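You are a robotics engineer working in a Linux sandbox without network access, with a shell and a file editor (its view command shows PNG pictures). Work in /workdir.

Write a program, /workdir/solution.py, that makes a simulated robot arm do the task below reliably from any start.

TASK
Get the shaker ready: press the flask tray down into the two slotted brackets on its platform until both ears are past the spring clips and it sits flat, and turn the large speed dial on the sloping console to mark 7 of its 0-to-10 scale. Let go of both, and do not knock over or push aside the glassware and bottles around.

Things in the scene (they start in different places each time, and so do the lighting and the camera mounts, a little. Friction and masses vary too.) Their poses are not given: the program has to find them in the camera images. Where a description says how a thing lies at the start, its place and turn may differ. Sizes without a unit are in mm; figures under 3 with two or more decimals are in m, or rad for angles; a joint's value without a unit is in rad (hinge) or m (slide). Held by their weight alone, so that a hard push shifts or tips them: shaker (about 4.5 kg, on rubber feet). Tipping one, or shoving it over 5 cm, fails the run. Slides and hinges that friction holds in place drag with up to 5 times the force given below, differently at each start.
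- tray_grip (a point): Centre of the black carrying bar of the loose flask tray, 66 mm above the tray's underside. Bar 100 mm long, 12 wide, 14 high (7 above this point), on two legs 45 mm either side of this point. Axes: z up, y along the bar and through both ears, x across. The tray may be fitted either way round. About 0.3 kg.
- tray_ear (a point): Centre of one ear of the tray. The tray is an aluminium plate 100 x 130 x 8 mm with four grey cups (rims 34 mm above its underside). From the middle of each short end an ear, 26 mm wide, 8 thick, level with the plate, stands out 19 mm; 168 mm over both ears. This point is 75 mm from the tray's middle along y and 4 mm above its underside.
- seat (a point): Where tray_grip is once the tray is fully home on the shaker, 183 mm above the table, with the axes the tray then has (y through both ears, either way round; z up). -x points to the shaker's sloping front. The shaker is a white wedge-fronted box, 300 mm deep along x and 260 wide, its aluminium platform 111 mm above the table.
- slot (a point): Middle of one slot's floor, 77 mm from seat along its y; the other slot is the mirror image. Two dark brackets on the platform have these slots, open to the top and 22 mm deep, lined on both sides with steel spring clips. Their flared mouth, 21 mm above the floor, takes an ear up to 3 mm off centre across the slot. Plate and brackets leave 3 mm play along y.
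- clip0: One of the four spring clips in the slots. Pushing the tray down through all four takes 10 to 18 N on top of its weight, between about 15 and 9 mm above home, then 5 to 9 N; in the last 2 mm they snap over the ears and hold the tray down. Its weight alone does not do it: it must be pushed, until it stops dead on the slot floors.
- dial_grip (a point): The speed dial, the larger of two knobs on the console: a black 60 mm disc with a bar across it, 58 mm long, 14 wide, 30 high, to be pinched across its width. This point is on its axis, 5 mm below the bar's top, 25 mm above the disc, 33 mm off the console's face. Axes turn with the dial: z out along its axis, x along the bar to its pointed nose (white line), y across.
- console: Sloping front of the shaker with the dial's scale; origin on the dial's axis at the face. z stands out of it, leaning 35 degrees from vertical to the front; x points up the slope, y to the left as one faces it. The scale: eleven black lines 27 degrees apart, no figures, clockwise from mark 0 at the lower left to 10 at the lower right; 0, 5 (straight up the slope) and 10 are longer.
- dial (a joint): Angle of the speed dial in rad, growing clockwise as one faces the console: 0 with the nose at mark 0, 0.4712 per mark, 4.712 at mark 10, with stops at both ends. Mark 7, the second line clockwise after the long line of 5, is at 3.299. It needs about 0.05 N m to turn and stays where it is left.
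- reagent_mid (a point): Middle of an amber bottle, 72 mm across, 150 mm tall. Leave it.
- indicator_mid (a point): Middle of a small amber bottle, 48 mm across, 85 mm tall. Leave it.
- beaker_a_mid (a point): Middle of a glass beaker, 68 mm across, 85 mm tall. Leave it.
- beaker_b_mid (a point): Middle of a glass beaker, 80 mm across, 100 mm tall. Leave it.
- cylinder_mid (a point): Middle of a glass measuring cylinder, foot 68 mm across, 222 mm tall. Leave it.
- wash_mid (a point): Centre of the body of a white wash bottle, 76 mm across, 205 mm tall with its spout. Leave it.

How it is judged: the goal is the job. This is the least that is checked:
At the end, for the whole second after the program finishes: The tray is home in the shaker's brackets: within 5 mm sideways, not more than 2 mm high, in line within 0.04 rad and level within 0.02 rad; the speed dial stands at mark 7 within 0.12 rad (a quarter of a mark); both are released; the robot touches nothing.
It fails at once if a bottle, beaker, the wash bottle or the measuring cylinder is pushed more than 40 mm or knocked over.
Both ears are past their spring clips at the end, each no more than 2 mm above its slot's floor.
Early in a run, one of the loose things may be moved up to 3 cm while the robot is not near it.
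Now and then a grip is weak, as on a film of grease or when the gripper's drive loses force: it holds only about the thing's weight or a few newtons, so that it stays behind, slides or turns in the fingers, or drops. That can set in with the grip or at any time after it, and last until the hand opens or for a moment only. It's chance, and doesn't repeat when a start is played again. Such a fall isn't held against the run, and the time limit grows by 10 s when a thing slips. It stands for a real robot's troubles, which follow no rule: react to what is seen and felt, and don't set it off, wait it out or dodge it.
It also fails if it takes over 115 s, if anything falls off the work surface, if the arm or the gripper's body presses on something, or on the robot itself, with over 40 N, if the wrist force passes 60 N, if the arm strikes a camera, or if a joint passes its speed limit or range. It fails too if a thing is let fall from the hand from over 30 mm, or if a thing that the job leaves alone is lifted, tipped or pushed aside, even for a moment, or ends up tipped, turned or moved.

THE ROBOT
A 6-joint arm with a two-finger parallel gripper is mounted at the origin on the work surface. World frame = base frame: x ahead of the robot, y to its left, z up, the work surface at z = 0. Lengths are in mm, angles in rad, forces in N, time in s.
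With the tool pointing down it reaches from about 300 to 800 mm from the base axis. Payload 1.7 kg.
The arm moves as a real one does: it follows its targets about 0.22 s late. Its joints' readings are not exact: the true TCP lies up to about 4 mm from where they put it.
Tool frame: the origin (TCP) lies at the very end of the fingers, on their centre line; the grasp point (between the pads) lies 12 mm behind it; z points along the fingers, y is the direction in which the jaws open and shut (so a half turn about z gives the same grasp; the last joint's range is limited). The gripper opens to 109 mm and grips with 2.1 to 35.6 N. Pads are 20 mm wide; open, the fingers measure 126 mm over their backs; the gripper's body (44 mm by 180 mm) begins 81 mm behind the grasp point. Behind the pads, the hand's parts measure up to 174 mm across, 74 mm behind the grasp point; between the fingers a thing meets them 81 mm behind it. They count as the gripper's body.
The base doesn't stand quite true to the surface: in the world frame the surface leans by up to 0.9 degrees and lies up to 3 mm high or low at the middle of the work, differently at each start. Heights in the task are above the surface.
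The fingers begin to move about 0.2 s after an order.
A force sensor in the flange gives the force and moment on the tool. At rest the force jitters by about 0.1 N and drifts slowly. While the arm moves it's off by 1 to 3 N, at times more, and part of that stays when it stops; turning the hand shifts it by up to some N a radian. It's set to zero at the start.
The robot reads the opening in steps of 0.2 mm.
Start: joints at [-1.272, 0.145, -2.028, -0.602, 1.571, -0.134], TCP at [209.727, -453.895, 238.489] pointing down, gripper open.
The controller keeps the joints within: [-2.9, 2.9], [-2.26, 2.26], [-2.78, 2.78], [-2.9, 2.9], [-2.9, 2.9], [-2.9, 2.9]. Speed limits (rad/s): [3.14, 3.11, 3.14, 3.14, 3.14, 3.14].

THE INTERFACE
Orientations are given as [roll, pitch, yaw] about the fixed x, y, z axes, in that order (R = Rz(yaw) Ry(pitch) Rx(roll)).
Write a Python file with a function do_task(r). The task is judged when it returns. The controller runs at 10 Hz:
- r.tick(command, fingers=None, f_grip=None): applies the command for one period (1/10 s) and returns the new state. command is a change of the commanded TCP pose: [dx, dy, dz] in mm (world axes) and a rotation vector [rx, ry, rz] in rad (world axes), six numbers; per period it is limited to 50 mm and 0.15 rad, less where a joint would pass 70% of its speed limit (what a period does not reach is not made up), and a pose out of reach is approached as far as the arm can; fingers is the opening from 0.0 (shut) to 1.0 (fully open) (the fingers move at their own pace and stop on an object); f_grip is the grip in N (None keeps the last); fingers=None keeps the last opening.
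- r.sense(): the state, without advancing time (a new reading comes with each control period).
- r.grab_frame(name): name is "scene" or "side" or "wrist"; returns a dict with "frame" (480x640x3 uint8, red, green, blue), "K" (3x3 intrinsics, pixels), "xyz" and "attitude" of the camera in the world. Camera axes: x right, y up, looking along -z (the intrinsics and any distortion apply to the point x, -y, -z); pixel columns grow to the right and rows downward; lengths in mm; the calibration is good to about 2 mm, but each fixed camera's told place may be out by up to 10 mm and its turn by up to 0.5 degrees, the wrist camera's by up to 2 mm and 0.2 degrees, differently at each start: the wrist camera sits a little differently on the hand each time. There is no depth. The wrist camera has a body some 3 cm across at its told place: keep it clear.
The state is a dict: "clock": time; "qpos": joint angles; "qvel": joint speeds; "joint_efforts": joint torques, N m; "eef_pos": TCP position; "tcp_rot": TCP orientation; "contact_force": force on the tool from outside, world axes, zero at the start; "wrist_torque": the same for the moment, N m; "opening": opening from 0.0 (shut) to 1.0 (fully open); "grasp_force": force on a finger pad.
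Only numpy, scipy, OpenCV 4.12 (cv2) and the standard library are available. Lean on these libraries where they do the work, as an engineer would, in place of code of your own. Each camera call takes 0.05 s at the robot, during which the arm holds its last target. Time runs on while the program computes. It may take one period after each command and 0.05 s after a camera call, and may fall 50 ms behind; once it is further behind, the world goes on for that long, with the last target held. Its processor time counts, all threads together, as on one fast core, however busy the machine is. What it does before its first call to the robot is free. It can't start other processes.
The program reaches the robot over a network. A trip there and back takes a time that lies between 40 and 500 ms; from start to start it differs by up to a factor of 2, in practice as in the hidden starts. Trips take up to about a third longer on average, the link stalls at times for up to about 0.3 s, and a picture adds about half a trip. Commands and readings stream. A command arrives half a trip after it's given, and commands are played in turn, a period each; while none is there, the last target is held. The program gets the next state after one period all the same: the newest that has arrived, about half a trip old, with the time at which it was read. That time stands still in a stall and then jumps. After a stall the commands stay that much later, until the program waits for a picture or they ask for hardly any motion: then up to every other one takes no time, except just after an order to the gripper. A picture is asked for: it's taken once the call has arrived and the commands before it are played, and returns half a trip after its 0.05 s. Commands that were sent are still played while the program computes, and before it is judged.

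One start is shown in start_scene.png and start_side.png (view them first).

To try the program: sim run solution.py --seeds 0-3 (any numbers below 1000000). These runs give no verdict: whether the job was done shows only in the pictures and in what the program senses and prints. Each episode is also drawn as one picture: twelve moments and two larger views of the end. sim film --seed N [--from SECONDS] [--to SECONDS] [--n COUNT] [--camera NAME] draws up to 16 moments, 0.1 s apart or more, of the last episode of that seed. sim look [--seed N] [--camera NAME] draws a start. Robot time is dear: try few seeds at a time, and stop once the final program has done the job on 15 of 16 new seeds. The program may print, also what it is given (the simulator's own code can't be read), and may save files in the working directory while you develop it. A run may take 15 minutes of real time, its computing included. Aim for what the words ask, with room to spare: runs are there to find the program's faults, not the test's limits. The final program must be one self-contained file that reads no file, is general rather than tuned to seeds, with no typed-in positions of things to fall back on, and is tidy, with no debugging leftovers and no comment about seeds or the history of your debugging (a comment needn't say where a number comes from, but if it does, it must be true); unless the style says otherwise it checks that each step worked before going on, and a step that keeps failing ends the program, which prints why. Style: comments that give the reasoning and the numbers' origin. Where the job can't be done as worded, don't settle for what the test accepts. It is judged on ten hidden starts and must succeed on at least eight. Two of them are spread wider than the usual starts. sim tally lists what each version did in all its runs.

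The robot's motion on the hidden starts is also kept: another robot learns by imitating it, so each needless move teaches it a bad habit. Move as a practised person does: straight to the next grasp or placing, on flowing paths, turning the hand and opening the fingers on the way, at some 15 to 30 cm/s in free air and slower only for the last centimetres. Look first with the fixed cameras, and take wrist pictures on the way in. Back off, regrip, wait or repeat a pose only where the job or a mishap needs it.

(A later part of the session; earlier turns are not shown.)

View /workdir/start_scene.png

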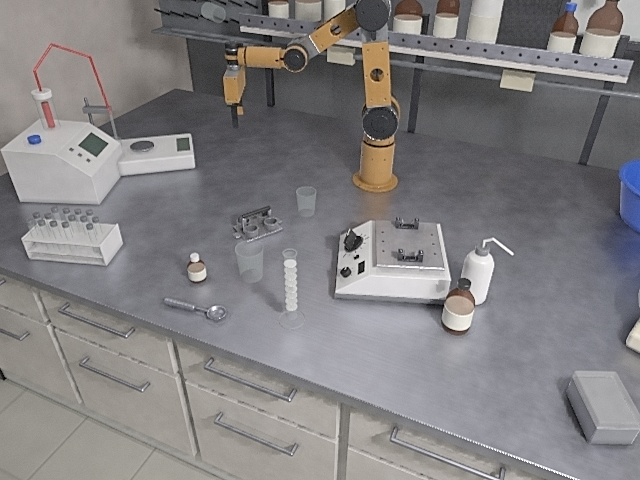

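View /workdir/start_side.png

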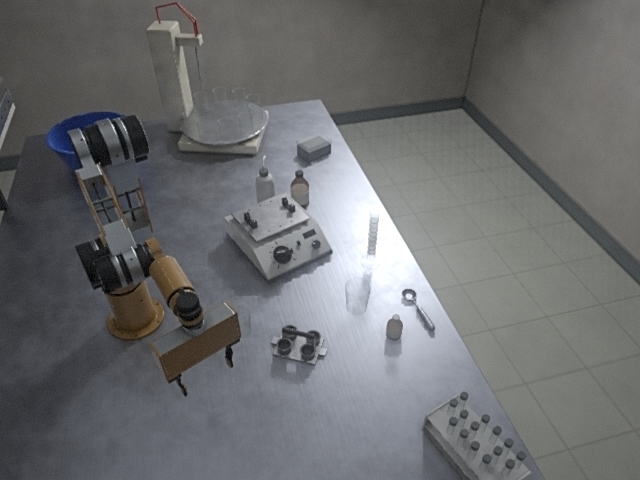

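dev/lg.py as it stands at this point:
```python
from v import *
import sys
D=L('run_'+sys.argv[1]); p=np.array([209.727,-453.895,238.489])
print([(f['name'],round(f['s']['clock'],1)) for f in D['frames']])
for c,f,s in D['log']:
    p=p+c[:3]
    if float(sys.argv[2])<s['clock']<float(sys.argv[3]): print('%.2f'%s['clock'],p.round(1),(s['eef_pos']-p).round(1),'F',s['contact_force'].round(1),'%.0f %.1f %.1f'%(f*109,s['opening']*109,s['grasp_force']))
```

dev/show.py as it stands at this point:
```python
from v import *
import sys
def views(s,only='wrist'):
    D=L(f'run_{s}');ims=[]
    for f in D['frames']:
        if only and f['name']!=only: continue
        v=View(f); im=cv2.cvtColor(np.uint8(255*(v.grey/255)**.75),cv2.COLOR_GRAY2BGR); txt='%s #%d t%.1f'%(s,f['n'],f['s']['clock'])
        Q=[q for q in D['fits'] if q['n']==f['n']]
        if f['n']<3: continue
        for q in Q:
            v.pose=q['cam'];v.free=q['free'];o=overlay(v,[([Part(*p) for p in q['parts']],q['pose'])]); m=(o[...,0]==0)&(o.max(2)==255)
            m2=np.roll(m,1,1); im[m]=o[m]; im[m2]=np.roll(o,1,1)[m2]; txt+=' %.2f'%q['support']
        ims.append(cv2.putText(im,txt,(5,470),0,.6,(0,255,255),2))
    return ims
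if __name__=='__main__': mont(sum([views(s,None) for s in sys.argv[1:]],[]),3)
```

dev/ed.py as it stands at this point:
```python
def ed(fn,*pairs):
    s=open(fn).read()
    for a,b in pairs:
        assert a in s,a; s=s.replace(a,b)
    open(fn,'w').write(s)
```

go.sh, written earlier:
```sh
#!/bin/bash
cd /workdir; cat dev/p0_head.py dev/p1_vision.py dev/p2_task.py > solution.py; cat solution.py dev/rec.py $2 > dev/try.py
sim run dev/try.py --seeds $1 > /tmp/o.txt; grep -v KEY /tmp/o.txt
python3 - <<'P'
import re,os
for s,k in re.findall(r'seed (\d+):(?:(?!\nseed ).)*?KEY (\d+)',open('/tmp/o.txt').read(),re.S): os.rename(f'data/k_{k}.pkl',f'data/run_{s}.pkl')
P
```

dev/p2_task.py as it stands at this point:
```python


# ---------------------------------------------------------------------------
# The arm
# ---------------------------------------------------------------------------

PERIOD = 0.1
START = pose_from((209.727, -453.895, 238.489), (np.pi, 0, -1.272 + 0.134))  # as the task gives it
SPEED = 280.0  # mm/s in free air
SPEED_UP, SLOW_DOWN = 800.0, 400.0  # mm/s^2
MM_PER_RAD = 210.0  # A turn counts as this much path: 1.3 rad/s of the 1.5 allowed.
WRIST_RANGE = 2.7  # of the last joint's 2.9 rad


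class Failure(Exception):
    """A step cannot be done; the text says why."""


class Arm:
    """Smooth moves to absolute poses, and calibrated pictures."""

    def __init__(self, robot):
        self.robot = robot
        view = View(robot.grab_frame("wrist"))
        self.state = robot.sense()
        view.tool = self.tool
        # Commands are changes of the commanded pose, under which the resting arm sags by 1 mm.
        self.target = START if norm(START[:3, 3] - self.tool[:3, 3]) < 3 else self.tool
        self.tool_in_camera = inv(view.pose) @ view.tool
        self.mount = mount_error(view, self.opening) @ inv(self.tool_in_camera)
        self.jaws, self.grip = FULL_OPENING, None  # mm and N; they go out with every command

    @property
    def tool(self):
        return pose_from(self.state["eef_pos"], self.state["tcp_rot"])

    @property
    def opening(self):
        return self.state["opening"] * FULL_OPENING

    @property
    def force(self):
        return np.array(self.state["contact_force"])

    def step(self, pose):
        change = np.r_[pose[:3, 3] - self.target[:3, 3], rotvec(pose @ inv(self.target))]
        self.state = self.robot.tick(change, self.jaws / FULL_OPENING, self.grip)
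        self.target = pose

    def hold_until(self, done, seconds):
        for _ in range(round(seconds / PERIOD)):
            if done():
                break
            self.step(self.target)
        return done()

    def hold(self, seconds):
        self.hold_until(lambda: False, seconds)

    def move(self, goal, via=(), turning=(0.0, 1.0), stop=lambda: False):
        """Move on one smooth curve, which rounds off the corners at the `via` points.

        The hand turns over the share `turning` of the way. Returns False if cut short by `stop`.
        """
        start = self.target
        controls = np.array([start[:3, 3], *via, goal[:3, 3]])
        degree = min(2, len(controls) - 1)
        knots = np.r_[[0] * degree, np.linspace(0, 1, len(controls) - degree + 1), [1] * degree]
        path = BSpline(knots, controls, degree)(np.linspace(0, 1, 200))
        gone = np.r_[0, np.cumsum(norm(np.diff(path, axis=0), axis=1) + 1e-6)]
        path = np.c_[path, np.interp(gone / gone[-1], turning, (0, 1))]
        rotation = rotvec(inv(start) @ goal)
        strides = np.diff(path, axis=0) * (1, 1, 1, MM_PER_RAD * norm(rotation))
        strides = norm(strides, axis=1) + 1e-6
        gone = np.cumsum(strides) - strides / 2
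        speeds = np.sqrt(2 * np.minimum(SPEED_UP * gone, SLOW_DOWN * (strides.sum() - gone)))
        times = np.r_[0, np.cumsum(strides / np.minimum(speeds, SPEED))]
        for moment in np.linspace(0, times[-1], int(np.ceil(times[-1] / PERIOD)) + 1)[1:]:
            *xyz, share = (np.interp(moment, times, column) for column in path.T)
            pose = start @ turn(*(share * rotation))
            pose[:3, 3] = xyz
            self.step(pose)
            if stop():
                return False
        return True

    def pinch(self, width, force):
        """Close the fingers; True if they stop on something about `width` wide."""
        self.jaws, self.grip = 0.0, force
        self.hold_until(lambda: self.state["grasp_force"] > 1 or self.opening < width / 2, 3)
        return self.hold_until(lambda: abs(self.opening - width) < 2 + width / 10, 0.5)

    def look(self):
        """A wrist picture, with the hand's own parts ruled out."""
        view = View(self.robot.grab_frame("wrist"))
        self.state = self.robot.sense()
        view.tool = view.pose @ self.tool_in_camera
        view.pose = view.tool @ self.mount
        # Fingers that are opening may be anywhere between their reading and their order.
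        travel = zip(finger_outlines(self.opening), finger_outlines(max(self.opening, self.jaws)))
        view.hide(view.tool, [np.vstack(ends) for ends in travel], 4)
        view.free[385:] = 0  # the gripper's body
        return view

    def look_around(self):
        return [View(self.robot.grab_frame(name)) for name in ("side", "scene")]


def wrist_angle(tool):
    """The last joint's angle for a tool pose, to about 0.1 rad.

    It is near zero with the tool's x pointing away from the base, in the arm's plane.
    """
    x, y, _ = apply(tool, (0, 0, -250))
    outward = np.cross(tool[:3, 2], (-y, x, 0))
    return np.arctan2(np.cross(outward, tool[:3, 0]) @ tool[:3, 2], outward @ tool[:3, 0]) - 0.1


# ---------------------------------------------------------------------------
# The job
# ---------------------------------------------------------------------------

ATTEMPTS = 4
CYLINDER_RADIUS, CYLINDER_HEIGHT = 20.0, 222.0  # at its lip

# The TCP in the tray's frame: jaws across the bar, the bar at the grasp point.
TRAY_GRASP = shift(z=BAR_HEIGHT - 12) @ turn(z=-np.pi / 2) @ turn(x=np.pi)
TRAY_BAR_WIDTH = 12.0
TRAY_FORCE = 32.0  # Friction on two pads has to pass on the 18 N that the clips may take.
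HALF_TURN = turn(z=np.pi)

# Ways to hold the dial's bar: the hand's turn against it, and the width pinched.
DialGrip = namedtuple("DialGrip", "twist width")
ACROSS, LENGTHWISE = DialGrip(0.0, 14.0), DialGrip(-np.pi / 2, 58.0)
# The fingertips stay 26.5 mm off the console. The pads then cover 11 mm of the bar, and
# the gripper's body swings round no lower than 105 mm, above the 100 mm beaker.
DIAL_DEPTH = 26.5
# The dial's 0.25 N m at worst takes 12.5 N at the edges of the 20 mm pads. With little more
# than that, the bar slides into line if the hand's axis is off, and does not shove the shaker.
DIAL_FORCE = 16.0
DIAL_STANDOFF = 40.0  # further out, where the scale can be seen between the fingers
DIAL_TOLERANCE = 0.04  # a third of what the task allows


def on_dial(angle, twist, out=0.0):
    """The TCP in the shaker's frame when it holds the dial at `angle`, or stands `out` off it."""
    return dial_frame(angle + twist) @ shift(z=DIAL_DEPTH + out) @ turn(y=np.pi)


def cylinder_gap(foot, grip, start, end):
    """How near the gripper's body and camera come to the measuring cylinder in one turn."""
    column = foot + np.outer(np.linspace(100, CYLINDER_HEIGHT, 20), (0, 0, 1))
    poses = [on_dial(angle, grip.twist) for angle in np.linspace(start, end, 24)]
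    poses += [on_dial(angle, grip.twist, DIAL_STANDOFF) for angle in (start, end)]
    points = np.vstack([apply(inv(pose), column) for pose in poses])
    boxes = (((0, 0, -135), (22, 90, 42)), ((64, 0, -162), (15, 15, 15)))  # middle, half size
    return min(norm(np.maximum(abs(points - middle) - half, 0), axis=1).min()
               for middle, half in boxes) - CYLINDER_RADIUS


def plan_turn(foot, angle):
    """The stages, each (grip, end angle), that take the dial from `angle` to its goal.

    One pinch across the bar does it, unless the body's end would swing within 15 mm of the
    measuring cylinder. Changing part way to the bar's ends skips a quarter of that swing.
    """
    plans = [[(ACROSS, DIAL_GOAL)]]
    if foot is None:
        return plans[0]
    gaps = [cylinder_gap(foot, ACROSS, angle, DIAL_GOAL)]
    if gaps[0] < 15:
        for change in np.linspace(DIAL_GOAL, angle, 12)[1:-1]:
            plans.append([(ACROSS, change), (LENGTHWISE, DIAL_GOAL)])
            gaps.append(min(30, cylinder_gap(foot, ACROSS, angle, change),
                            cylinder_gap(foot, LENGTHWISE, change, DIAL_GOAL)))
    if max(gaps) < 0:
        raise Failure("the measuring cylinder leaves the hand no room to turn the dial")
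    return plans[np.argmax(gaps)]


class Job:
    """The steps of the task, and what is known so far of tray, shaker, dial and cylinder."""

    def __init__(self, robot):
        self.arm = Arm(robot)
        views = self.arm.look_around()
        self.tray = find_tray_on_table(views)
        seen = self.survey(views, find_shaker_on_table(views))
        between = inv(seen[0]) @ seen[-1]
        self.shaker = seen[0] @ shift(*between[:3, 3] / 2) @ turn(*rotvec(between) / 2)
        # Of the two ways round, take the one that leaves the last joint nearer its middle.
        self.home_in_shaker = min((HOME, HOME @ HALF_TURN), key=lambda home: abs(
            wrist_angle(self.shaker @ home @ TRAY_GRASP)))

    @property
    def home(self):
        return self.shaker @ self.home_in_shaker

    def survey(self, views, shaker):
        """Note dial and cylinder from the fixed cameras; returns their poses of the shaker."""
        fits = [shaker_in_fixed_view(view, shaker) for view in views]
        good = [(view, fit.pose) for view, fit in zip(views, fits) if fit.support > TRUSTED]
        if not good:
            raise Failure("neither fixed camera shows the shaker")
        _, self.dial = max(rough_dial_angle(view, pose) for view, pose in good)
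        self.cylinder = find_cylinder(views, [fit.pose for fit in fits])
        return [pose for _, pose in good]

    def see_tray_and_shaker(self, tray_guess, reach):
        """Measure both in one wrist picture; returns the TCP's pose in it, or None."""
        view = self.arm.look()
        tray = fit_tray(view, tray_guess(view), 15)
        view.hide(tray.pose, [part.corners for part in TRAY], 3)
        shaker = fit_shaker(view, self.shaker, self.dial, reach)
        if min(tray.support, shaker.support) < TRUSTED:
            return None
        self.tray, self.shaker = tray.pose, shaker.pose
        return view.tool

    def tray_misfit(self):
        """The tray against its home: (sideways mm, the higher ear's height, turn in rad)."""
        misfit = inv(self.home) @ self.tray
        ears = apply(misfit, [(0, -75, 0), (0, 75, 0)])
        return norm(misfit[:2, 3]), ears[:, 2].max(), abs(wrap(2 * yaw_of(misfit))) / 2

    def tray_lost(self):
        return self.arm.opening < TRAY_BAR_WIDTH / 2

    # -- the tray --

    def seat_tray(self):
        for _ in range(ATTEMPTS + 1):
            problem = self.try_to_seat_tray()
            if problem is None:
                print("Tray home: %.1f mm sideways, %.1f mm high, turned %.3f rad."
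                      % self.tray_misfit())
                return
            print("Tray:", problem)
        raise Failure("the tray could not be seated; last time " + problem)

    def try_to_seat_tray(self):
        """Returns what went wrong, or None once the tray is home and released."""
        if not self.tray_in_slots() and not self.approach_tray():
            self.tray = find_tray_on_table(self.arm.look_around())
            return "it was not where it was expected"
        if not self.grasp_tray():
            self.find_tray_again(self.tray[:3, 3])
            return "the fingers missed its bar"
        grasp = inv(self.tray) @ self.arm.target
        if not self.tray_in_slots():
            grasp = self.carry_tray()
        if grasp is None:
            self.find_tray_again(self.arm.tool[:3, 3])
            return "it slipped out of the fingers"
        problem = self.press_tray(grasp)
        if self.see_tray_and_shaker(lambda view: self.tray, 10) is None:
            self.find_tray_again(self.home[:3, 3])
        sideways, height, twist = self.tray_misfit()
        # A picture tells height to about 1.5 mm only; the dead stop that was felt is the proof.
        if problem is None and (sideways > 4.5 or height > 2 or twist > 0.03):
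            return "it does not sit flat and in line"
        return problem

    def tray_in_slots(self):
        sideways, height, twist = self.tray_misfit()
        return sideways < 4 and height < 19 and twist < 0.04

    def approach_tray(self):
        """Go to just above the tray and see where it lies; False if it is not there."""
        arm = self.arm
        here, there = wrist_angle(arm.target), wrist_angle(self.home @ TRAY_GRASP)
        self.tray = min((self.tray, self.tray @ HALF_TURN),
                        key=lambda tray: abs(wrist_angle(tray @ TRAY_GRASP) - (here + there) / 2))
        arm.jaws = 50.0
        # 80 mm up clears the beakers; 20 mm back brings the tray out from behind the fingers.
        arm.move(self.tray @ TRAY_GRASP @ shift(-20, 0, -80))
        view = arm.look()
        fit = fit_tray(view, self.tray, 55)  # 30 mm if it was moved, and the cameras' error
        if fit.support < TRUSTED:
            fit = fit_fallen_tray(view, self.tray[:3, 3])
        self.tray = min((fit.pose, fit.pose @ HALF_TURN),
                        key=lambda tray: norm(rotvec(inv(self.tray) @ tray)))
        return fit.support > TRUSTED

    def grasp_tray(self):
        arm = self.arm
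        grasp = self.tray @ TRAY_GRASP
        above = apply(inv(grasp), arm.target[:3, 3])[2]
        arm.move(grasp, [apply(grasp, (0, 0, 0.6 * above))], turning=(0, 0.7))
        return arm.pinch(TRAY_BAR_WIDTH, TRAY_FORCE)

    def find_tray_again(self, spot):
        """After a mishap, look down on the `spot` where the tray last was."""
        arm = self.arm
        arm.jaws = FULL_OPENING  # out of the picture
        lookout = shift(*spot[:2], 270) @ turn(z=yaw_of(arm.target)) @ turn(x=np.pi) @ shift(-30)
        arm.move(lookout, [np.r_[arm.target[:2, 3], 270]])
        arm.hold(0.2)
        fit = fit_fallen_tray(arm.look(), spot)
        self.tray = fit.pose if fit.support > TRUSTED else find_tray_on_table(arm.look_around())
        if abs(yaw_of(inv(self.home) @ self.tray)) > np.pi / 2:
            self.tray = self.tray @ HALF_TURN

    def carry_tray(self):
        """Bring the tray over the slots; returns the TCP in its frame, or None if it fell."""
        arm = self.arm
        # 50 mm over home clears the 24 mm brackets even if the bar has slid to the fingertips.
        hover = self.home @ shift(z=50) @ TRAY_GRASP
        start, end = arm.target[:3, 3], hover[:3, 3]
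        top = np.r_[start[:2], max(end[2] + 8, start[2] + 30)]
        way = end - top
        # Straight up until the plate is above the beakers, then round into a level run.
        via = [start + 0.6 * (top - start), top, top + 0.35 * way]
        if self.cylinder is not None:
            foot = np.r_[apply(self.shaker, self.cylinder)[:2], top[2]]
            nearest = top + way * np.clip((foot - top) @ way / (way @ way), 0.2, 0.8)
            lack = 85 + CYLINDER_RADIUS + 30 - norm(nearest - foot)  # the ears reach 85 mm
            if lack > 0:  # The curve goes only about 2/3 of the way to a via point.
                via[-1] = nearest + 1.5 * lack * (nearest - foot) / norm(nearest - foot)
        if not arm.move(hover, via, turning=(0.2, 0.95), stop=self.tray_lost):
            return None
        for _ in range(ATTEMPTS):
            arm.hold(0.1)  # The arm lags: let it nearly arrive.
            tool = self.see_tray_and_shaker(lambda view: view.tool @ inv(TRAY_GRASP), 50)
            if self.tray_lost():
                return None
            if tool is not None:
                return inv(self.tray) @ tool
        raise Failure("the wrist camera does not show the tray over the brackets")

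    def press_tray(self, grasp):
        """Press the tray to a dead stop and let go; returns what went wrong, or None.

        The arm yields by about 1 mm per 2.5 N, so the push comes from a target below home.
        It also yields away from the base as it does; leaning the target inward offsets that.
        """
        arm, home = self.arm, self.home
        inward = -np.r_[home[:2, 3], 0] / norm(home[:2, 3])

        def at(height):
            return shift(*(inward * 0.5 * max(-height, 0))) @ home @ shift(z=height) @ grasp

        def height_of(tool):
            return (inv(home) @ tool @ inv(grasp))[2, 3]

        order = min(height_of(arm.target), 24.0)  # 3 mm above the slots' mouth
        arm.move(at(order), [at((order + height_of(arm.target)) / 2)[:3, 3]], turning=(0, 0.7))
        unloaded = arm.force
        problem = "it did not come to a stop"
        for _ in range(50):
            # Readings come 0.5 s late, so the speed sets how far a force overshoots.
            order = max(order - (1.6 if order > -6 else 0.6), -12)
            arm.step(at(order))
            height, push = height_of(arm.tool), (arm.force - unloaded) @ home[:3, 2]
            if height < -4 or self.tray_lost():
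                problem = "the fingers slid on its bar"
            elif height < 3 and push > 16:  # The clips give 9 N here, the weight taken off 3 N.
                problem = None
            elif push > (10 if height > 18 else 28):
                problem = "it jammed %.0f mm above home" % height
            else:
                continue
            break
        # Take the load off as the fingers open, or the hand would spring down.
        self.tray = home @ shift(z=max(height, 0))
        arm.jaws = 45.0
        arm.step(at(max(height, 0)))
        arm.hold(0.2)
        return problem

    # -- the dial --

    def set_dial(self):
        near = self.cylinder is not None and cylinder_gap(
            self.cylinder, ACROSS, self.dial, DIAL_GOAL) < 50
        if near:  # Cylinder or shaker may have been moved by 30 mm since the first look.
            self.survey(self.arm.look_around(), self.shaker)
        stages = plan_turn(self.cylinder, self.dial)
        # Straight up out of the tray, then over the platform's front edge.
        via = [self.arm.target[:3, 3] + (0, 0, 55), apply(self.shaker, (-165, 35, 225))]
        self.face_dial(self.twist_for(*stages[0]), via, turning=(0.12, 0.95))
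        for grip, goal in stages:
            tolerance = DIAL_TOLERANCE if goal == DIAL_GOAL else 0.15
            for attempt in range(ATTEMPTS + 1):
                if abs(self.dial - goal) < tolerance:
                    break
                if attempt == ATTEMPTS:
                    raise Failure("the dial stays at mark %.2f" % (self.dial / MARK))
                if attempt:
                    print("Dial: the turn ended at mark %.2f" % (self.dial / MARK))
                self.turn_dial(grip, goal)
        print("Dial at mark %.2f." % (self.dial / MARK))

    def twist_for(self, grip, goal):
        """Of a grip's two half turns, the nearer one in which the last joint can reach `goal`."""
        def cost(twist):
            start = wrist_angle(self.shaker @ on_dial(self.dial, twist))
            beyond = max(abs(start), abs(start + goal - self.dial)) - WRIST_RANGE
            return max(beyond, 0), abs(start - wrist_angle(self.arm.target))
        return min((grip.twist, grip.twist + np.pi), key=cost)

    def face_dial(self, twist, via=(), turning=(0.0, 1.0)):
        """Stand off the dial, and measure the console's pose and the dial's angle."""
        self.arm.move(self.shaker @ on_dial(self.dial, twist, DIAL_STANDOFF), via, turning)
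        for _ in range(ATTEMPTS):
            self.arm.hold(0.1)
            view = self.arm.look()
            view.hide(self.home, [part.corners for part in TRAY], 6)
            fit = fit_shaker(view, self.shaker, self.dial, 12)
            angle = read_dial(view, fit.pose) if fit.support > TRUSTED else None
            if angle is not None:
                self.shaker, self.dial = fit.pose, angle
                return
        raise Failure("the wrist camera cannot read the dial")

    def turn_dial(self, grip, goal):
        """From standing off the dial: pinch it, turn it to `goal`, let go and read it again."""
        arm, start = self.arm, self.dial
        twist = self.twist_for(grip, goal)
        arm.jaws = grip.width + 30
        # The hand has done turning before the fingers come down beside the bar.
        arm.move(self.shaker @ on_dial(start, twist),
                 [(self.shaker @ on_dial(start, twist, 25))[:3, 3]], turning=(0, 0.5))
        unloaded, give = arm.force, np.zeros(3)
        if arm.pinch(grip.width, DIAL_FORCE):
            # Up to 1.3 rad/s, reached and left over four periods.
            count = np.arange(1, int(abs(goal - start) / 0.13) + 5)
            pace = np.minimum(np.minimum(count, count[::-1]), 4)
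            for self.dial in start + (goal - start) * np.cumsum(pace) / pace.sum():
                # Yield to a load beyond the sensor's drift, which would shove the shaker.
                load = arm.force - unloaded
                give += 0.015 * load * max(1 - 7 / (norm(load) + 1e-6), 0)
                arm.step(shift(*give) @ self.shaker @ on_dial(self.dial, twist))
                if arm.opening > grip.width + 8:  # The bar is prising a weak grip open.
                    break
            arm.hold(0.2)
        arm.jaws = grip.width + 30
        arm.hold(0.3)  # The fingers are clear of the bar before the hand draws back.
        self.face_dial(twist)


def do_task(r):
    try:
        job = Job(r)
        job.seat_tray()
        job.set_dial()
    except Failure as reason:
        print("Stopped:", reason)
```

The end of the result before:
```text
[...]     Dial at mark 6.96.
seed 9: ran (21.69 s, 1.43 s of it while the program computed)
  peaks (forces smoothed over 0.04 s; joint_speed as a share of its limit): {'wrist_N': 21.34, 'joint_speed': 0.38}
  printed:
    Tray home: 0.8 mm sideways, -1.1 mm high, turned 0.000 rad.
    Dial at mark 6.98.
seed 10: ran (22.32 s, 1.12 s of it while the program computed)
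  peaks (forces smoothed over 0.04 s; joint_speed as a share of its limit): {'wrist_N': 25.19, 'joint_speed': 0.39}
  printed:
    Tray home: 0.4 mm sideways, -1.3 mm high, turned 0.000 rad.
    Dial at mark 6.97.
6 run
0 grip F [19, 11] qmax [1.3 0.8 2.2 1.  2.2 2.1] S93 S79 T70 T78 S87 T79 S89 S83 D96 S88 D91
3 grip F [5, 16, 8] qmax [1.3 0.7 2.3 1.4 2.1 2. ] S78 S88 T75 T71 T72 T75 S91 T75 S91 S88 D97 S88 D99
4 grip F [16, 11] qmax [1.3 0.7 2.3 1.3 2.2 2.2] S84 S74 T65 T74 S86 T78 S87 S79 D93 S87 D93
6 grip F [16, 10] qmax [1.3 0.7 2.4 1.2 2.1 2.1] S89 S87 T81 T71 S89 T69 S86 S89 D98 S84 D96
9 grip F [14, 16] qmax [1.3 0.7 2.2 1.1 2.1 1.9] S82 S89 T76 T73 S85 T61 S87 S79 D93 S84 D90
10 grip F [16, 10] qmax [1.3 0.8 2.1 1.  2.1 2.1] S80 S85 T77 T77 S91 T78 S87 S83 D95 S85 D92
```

```bash
cd /workdir/dev; python3 lg.py 3 5.5 13; python3 show.py 3 9; ls ../pics | tail -12
```

View /workdir/pics/a.png

```text
[('wrist', 0.3), ('side', 0.7), ('scene', 1.1), ('wrist', 4.4), ('wrist', 8.6), ('wrist', 10.2), ('wrist', 16.1), ('wrist', 19.9), ('wrist', 22.2), ('wrist', 28.0)]
5.56 [ 455.8 -239.8   45.2] [ 2.7  1.  19.8] F [ 1.  -1.1 -0.6] 0 49.9 0.0
5.67 [ 455.8 -239.8   45.2] [ 2.1  0.6 10.4] F [-0.1 -1.   0.2] 0 49.9 0.0
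5.77 [ 455.8 -239.8   45.2] [1.4 0.4 4.8] F [ 0.2 -1.1 -0.1] 0 49.9 0.0
5.84 [ 455.8 -239.8   45.2] [0.9 0.3 2.6] F [-0.1 -1.6 -0.7] 0 49.9 0.0
5.94 [ 455.8 -239.8   45.2] [0.7 0.  1.5] F [ 0.3 -0.8 -1.2] 0 43.7 0.0
6.06 [ 455.8 -239.8   45.2] [ 0.6 -0.2  1.1] F [-0.  -0.5 -0.3] 0 26.5 0.0
6.13 [ 455.8 -239.8   45.2] [ 0.5 -0.2  0.9] F [ 0.3 -0.1 -0.5] 0 14.9 0.0
6.23 [ 455.8 -239.8   45.2] [ 0.5 -0.2  0.8] F [-0.7  0.2  3. ] 0 11.8 32.0
6.34 [ 455.8 -239.8   51.5] [ 0.5 -0.2 -5.5] F [-0.8  0.3  4.4] 0 11.8 32.0
6.44 [ 455.8 -239.8   65.1] [  0.5  -0.2 -19.3] F [ 1.6 -0.9  1.4] 0 12.0 11.7
6.53 [ 455.8 -239.8   86.3] [  0.4  -0.1 -40.7] F [ 1.2 -0.8  1.4] 0 12.0 11.3
6.65 [ 455.8 -239.8  113.3] [  0.4  -0.1 -67.8] F [ 1.4 -0.7  1.7] 0 12.0 11.3
6.73 [ 455.8 -239.8  140.6] [  0.3  -0.1 -95.1] F [ 1.2 -0.5 -0.8] 0 12.0 11.3
6.78 [ 455.8 -239.8  168. ] [  -0.2    0.3 -122.2] F [ 1.1 -1.  -1.4] 0 12.0 11.3
6.95 [ 455.8 -239.8  190.4] [  -2.1    1.3 -129.1] F [ 0.8 -1.2 -3.3] 0 11.8 11.3
7.03 [ 457.1 -233.6  209.4] [  -4.3   -4.3 -135.5] F [ 0.8 -1.8 -2.5] 0 4.0 0.0
7.16 [ 457.1 -233.6  213.5] [  -3.3   -5.  -108.1] F [ 0.2 -1.2 -1.4] 109 0.5 0.0
7.27 [ 457.  -233.2  223.9] [ -2.5  -6.  -89.7] F [-0.2 -1.  -1.8] 109 0.5 0.0
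7.32 [ 456.9 -231.4  239.9] [ -2.   -8.  -92.5] F [-0.2 -1.2 -0.7] 109 0.5 0.0
7.41 [ 456.5 -227.5  254. ] [ -1.5 -12.  -84.2] F [ 0.5 -0.8 -2. ] 109 0.5 0.0
7.49 [ 456.  -221.6  263.9] [ -1.  -17.1 -76.4] F [ 0.8 -1.8 -0.2] 109 0.5 0.0
7.63 [ 455.4 -214.9  268.7] [ -0.5 -21.1 -63. ] F [ 0.5 -0.7 -1.3] 109 5.7 0.0
7.73 [ 455.  -209.9  269.9] [ -0.8 -24.5 -55.3] F [ 0.3 -1.7 -1.6] 109 20.1 0.0
7.85 [ 454.8 -207.9  270. ] [ -0.7 -24.7 -40.7] F [-0.2 -2.2 -0.6] 109 38.1 0.0
7.94 [ 454.8 -207.9  270. ] [ -0.5 -22.  -28.1] F [-0.  -1.1 -0.7] 109 52.7 0.0
8.04 [ 454.8 -207.9  270. ] [ -0.7 -17.4 -16.8] F [ 0.1 -1.1 -0.8] 109 68.3 0.0
8.72 [ 454.3 -208.3  265.6] [0.4 0.2 3.9] F [ 0.2 -0.6 -1.4] 50 109.0 0.0
8.78 [ 452.9 -209.2  254.6] [ 1.8  1.2 15. ] F [-0.1 -0.3 -1.6] 50 109.0 0.0
8.88 [ 450.7 -210.7  236.8] [ 4.   2.7 32.9] F [-0.1 -0.9 -1.5] 50 109.0 0.0
9.00 [ 447.8 -212.6  213. ] [ 7.   4.7 56.8] F [ 0.5 -0.7 -1.7] 50 109.0 0.0
9.09 [ 445.  -214.5  190.5] [ 9.8  6.5 79.4] F [-0.2 -0.6 -1.6] 50 108.9 0.0
9.19 [ 442.7 -216.1  171.3] [12.9  7.7 95.6] F [-0.1 -1.1  0.5] 50 98.1 0.0
9.29 [ 440.7 -217.4  155.5] [13.7  8.6 99.6] F [-0.4 -0.7  0.3] 50 83.0 0.0
9.42 [ 439.2 -218.4  143.1] [13.   7.6 89.3] F [-0.7 -0.5  0.6] 50 63.4 0.0
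9.50 [ 438.  -219.2  134. ] [12.1  6.9 80.4] F [ 1.2 -2.2  0.8] 50 52.9 0.0
9.62 [ 437.3 -219.6  128.3] [ 9.5  5.6 62. ] F [-0.1 -1.4 -0.1] 50 50.3 0.0
9.71 [ 437.  -219.8  125.9] [ 7.9  4.5 48.9] F [-0.2 -1.6 -0.3] 50 50.1 0.0
10.32 [ 436.6 -222.1  122. ] [1.2 2.5 5.6] F [-0.3 -1.  -0.9] 50 49.9 0.0
10.40 [ 435.6 -227.2  111.4] [ 2.   7.4 15.8] F [-0.1 -0.8 -1.2] 50 49.9 0.0
10.53 [ 434.5 -233.2   93.8] [ 2.9 13.3 32.9] F [-0.4 -0.6 -0.6] 50 49.9 0.0
10.67 [ 433.9 -236.7   76.9] [ 3.4 16.5 49.2] F [ 0.2 -1.1 -0.6] 50 49.9 0.0
10.77 [ 433.8 -238.2   63.4] [ 3.2 17.1 60.9] F [ 0.3 -1.1 -0.6] 50 49.9 0.0
10.88 [ 433.8 -238.7   53.6] [ 3.2 15.3 67.1] F [ 0.4 -1.  -0.1] 50 49.9 0.0
10.97 [ 433.9 -238.8   47.4] [ 2.8 11.2 64.4] F [ 0.9 -0.8 -0.3] 50 49.9 0.0
11.07 [ 433.9 -238.8   44.9] [ 1.8  6.7 52.5] F [ 0.5 -0.4 -1.5] 50 49.9 0.0
11.13 [ 433.9 -238.8   44.9] [ 1.1  4.6 43.2] F [ 0.5 -1.1 -0.6] 0 49.9 0.0
11.26 [ 433.9 -238.8   44.9] [-0.1  1.9 25. ] F [-0.1 -0.8 -1.3] 0 49.9 0.0
11.37 [ 433.9 -238.8   44.9] [-0.5  0.9 13.2] F [ 0.4 -0.8  0.3] 0 49.9 0.0
11.47 [ 433.9 -238.8   44.9] [-0.7  0.5  5.7] F [-0.2 -1.  -1.5] 0 49.9 0.0
11.56 [ 433.9 -238.8   44.9] [-0.5  0.3  2.2] F [ 0.1 -1.1 -0.8] 0 49.9 0.0
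11.66 [ 433.9 -238.8   44.9] [-0.1  0.1  1.2] F [ 0.  -0.9 -0.3] 0 45.6 0.0
11.73 [ 433.9 -238.8   44.9] [ 0.1 -0.1  1. ] F [-0.2 -1.  -0.8] 0 35.5 0.0
11.86 [ 433.9 -238.8   44.9] [ 0.2 -0.2  0.9] F [-0.1 -1.1 -1. ] 0 16.1 0.0
11.97 [ 433.9 -238.8   44.9] [ 0.3 -0.2  0.7] F [-0.9 -0.   2.2] 0 11.8 32.0
12.07 [ 433.9 -238.8   51.2] [ 0.4 -0.2 -5.6] F [-1.3  0.2  3.7] 0 11.8 32.0
12.15 [ 433.9 -238.8   64.9] [  0.4  -0.3 -19.3] F [-1.6  0.5  5.1] 0 11.8 32.0
12.23 [ 433.9 -238.8   86.3] [  0.4  -0.3 -40.6] F [-1.7  0.2  5.2] 0 11.8 32.0
12.33 [ 433.9 -238.8  113.4] [  0.4  -0.3 -67.7] F [-1.5  0.6  4.9] 0 11.8 32.0
12.46 [ 433.9 -238.8  140.8] [  0.4  -0.2 -95.2] F [ 1.  -1.4 -1. ] 0 11.8 32.0
12.57 [ 433.9 -238.8  168.3] [  -1.2    1.  -120.6] F [ 1.2 -0.7 -5.6] 0 11.8 32.0
12.65 [ 433.9 -238.8  190.8] [  -1.8    1.4 -134.9] F [ 0.2 -1.7 -5.1] 0 11.8 32.0
12.73 [ 435.6 -232.2  209.8] [  -4.6   -4.3 -141.2] F [ 0.3 -0.4 -5.7] 0 11.8 32.0
12.83 [ 439.8 -215.2  220.5] [  -8.8  -21.4 -130.5] F [-0.3 -1.8 -5.2] 0 11.8 32.0
12.96 [ 444.6 -195.6  225.3] [ -12.3  -41.9 -102.8] F [ 1.  -1.  -4.6] 0 11.8 32.0
film_37_10.png
film_37_3.png
film_37_4.png
film_37_6.png
film_37_9.png
look_1.png
look_2.png
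look_3.png
m_scene0.png
m_scene1.png
m_side0.png
m_side1.png
```

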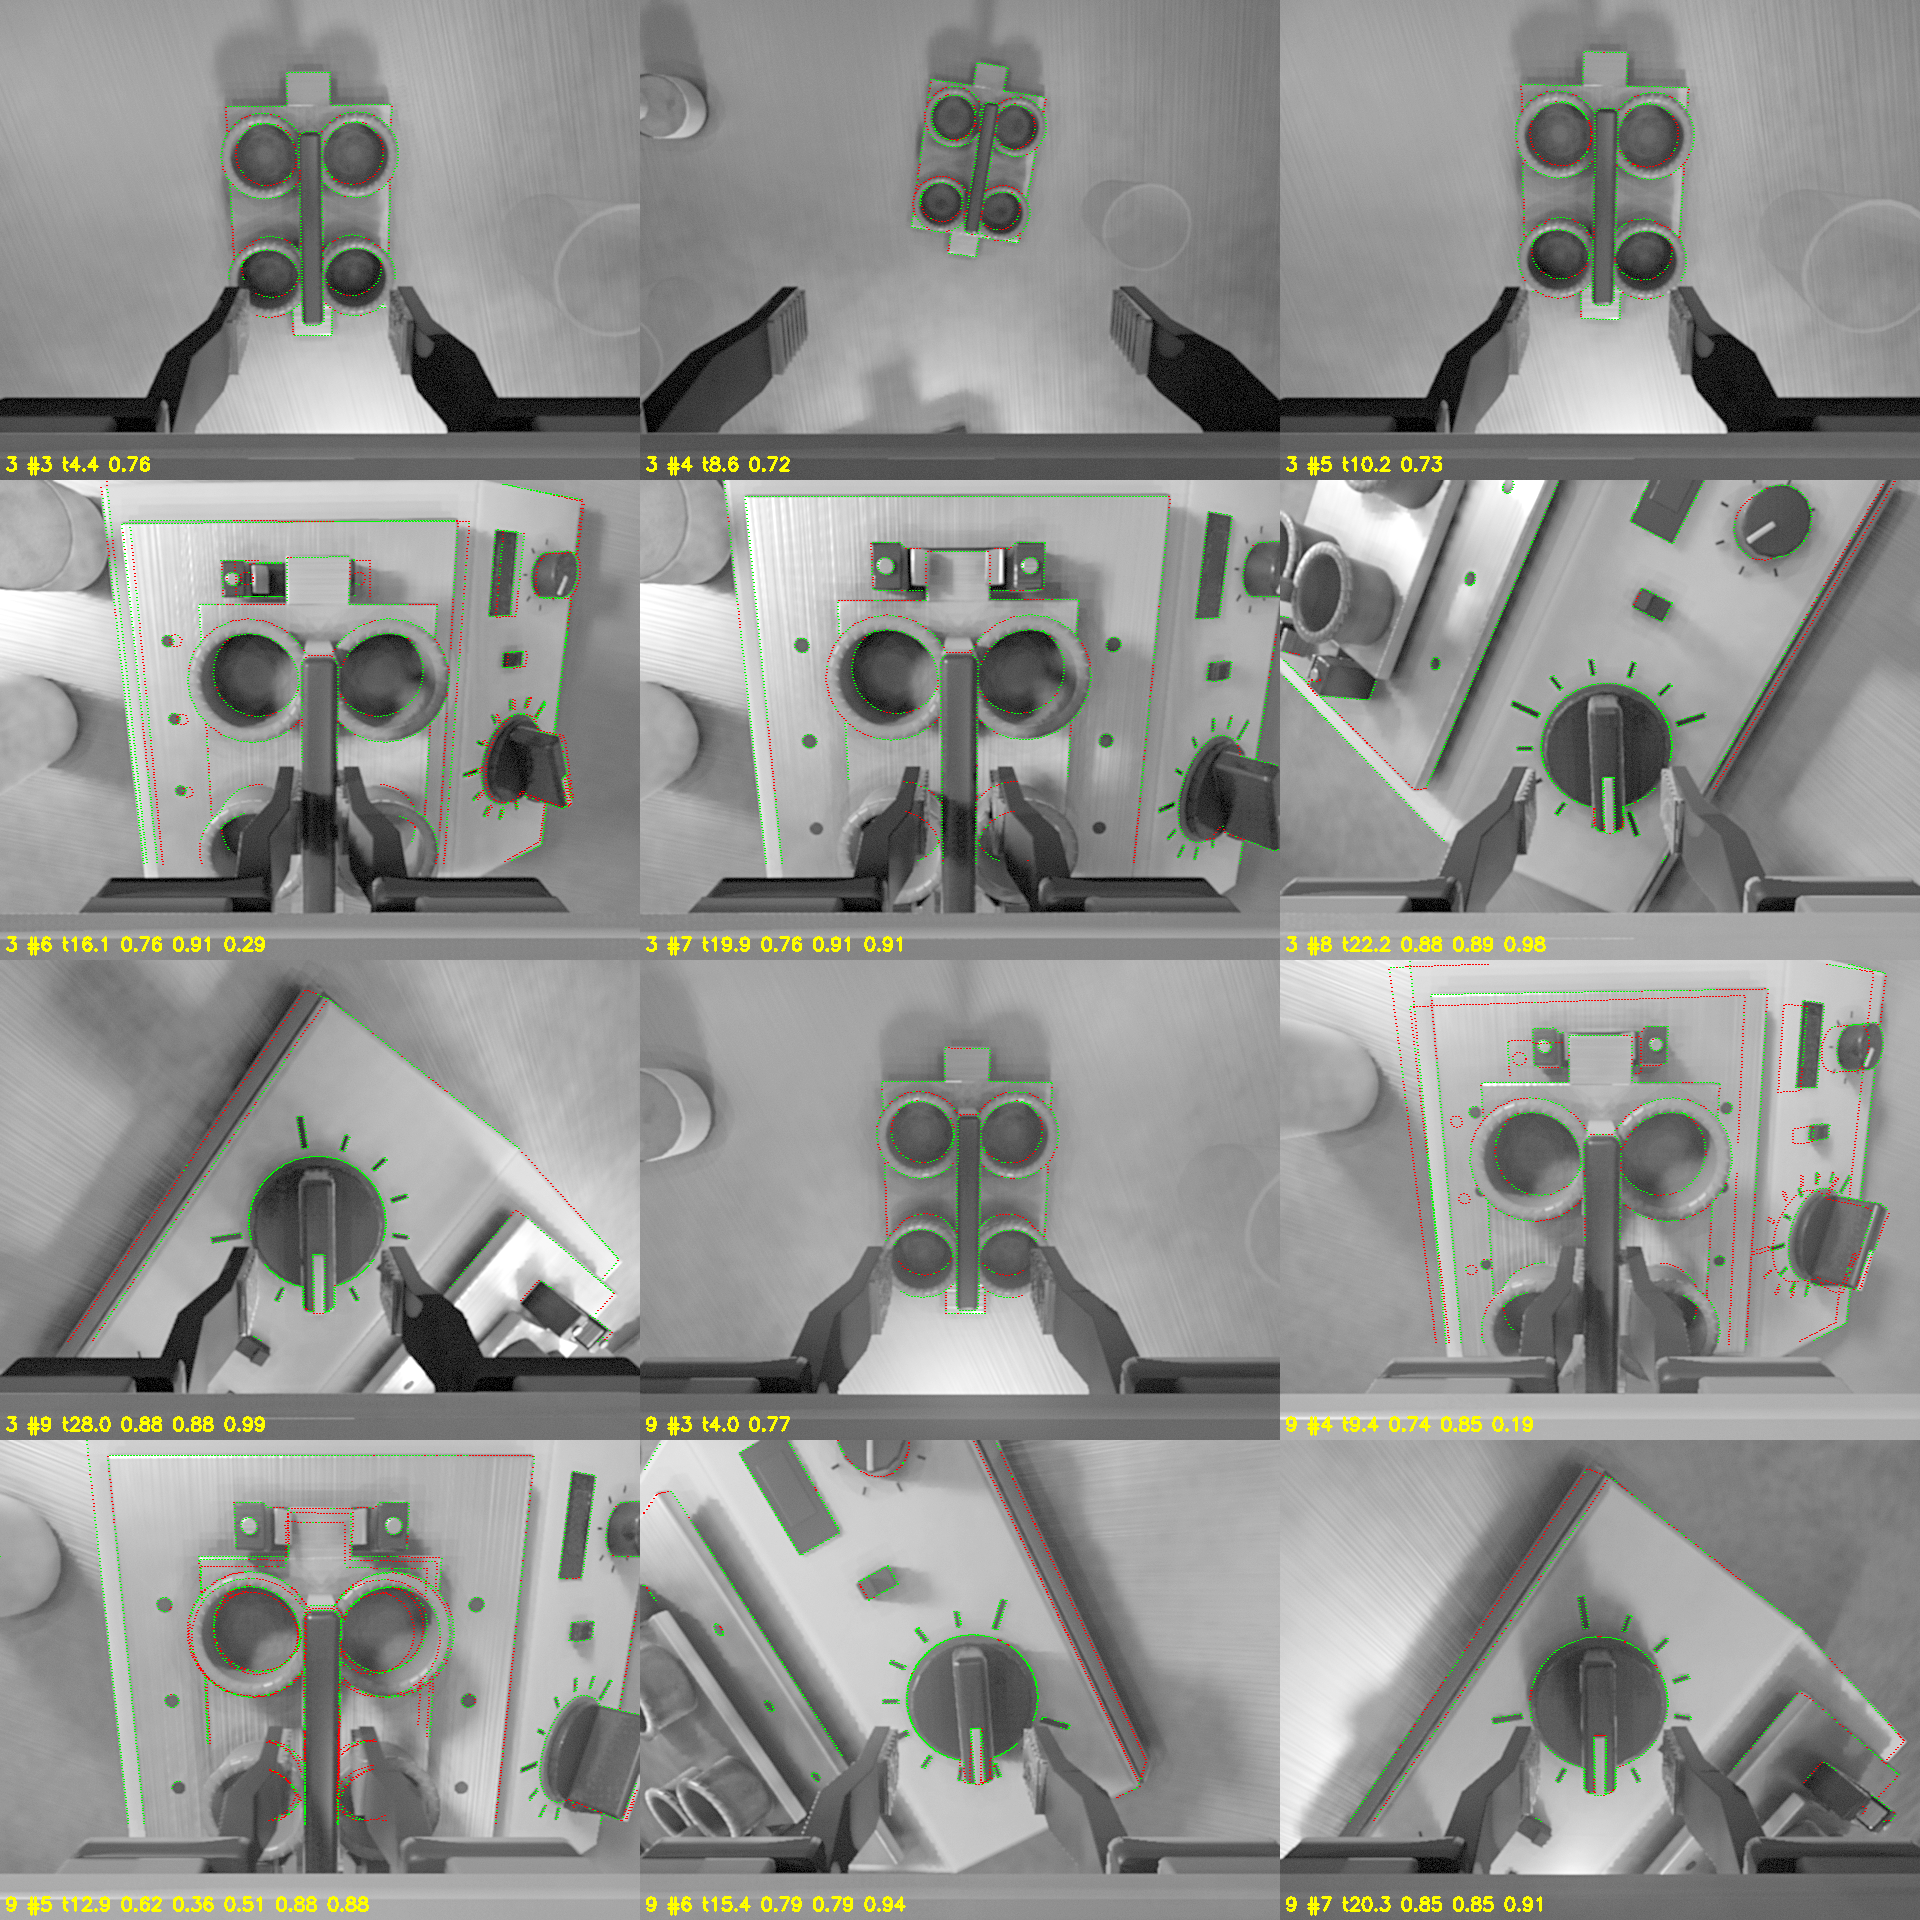

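```bash
cd /workdir/dev; python3 - <<'E'
from ed import ed
ed('p2_task.py',("""        view = View(self.robot.grab_frame("wrist"))
        self.state = self.robot.sense()
        view.tool = view.pose""","""        # Fingers that are opening may be anywhere between their last reading and their order.
        travel = zip(finger_outlines(self.opening), finger_outlines(max(self.opening, self.jaws)))
        view = View(self.robot.grab_frame("wrist"))
        self.state = self.robot.sense()
        view.tool = view.pose"""),("""        view.pose = view.tool @ self.mount
        # Fingers that are opening may be anywhere between their reading and their order.
        travel = zip(finger_outlines(self.opening), finger_outlines(max(self.opening, self.jaws)))
""","""        view.pose = view.tool @ self.mount
"""))
E
cat > inj.sh <<'E'
cat > /workdir/dev/hook.py <<F
_n=[0]
def _hook(r,c,f,g):
    if _n[0] or r.sense()['grasp_force']>1: _n[0]+=1
    if $2<=_n[0]<$2+2: f=15/109
    return c,f,g
F
./go.sh $1 dev/hook.py | grep -v '^1 run'
E
bash inj.sh 5 14; bash inj.sh 7 17; bash inj.sh 12 23;  bash inj.sh 13 30; python3 show.py 5 7 12 13; python3 - <<'E'
from show import *
mont(sum([(views(s)[1:]+[np.zeros((480,640,3),np.uint8)]*3)[:3] for s in (5,7,12,13)],[]),3)
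E
```

View /workdir/pics/a.png

```text
seed 5: ran (29.15 s, 1.48 s of it while the program computed)
  peaks (forces smoothed over 0.04 s; joint_speed as a share of its limit): {'wrist_N': 21.3, 'joint_speed': 0.41}
  printed:
    Tray: it slipped out of the fingers
    Tray home: 0.9 mm sideways, -1.7 mm high, turned 0.003 rad.
    Dial at mark 6.97.
seed 5 drawn, picture: /workdir/pics/film_38_5.png
seed 7: ran (29.03 s, 1.07 s of it while the program computed)
  peaks (forces smoothed over 0.04 s; joint_speed as a share of its limit): {'wrist_N': 21.03, 'joint_speed': 0.4}
  printed:
    Tray: it slipped out of the fingers
    Tray home: 0.6 mm sideways, -1.7 mm high, turned 0.001 rad.
    Dial at mark 6.97.
seed 7 drawn, picture: /workdir/pics/film_39_7.png
seed 12: ran (33.47 s, 3.59 s of it while the program computed)
  peaks (forces smoothed over 0.04 s; joint_speed as a share of its limit): {'wrist_N': 19.77, 'joint_speed': 0.4}
  printed:
    Tray: it slipped out of the fingers
    Tray home: 0.4 mm sideways, -1.4 mm high, turned 0.003 rad.
    Dial at mark 6.98.
seed 12 drawn, picture: /workdir/pics/film_40_12.png
seed 13: ran (43.59 s, 16.02 s of it while the program computed)
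  peaks (forces smoothed over 0.04 s; joint_speed as a share of its limit): {'wrist_N': 6.64, 'joint_speed': 0.31}
  printed:
    Tray: it slipped out of the fingers
    Tray: it was not where it was expected
    Tray: it was not where it was expected
    Tray: it was not where it was expected
    Tray: it was not where it was expected
    Stopped: the tray could not be seated; last time it was not where it was expected
seed 13 drawn, picture: /workdir/pics/film_41_13.png
```

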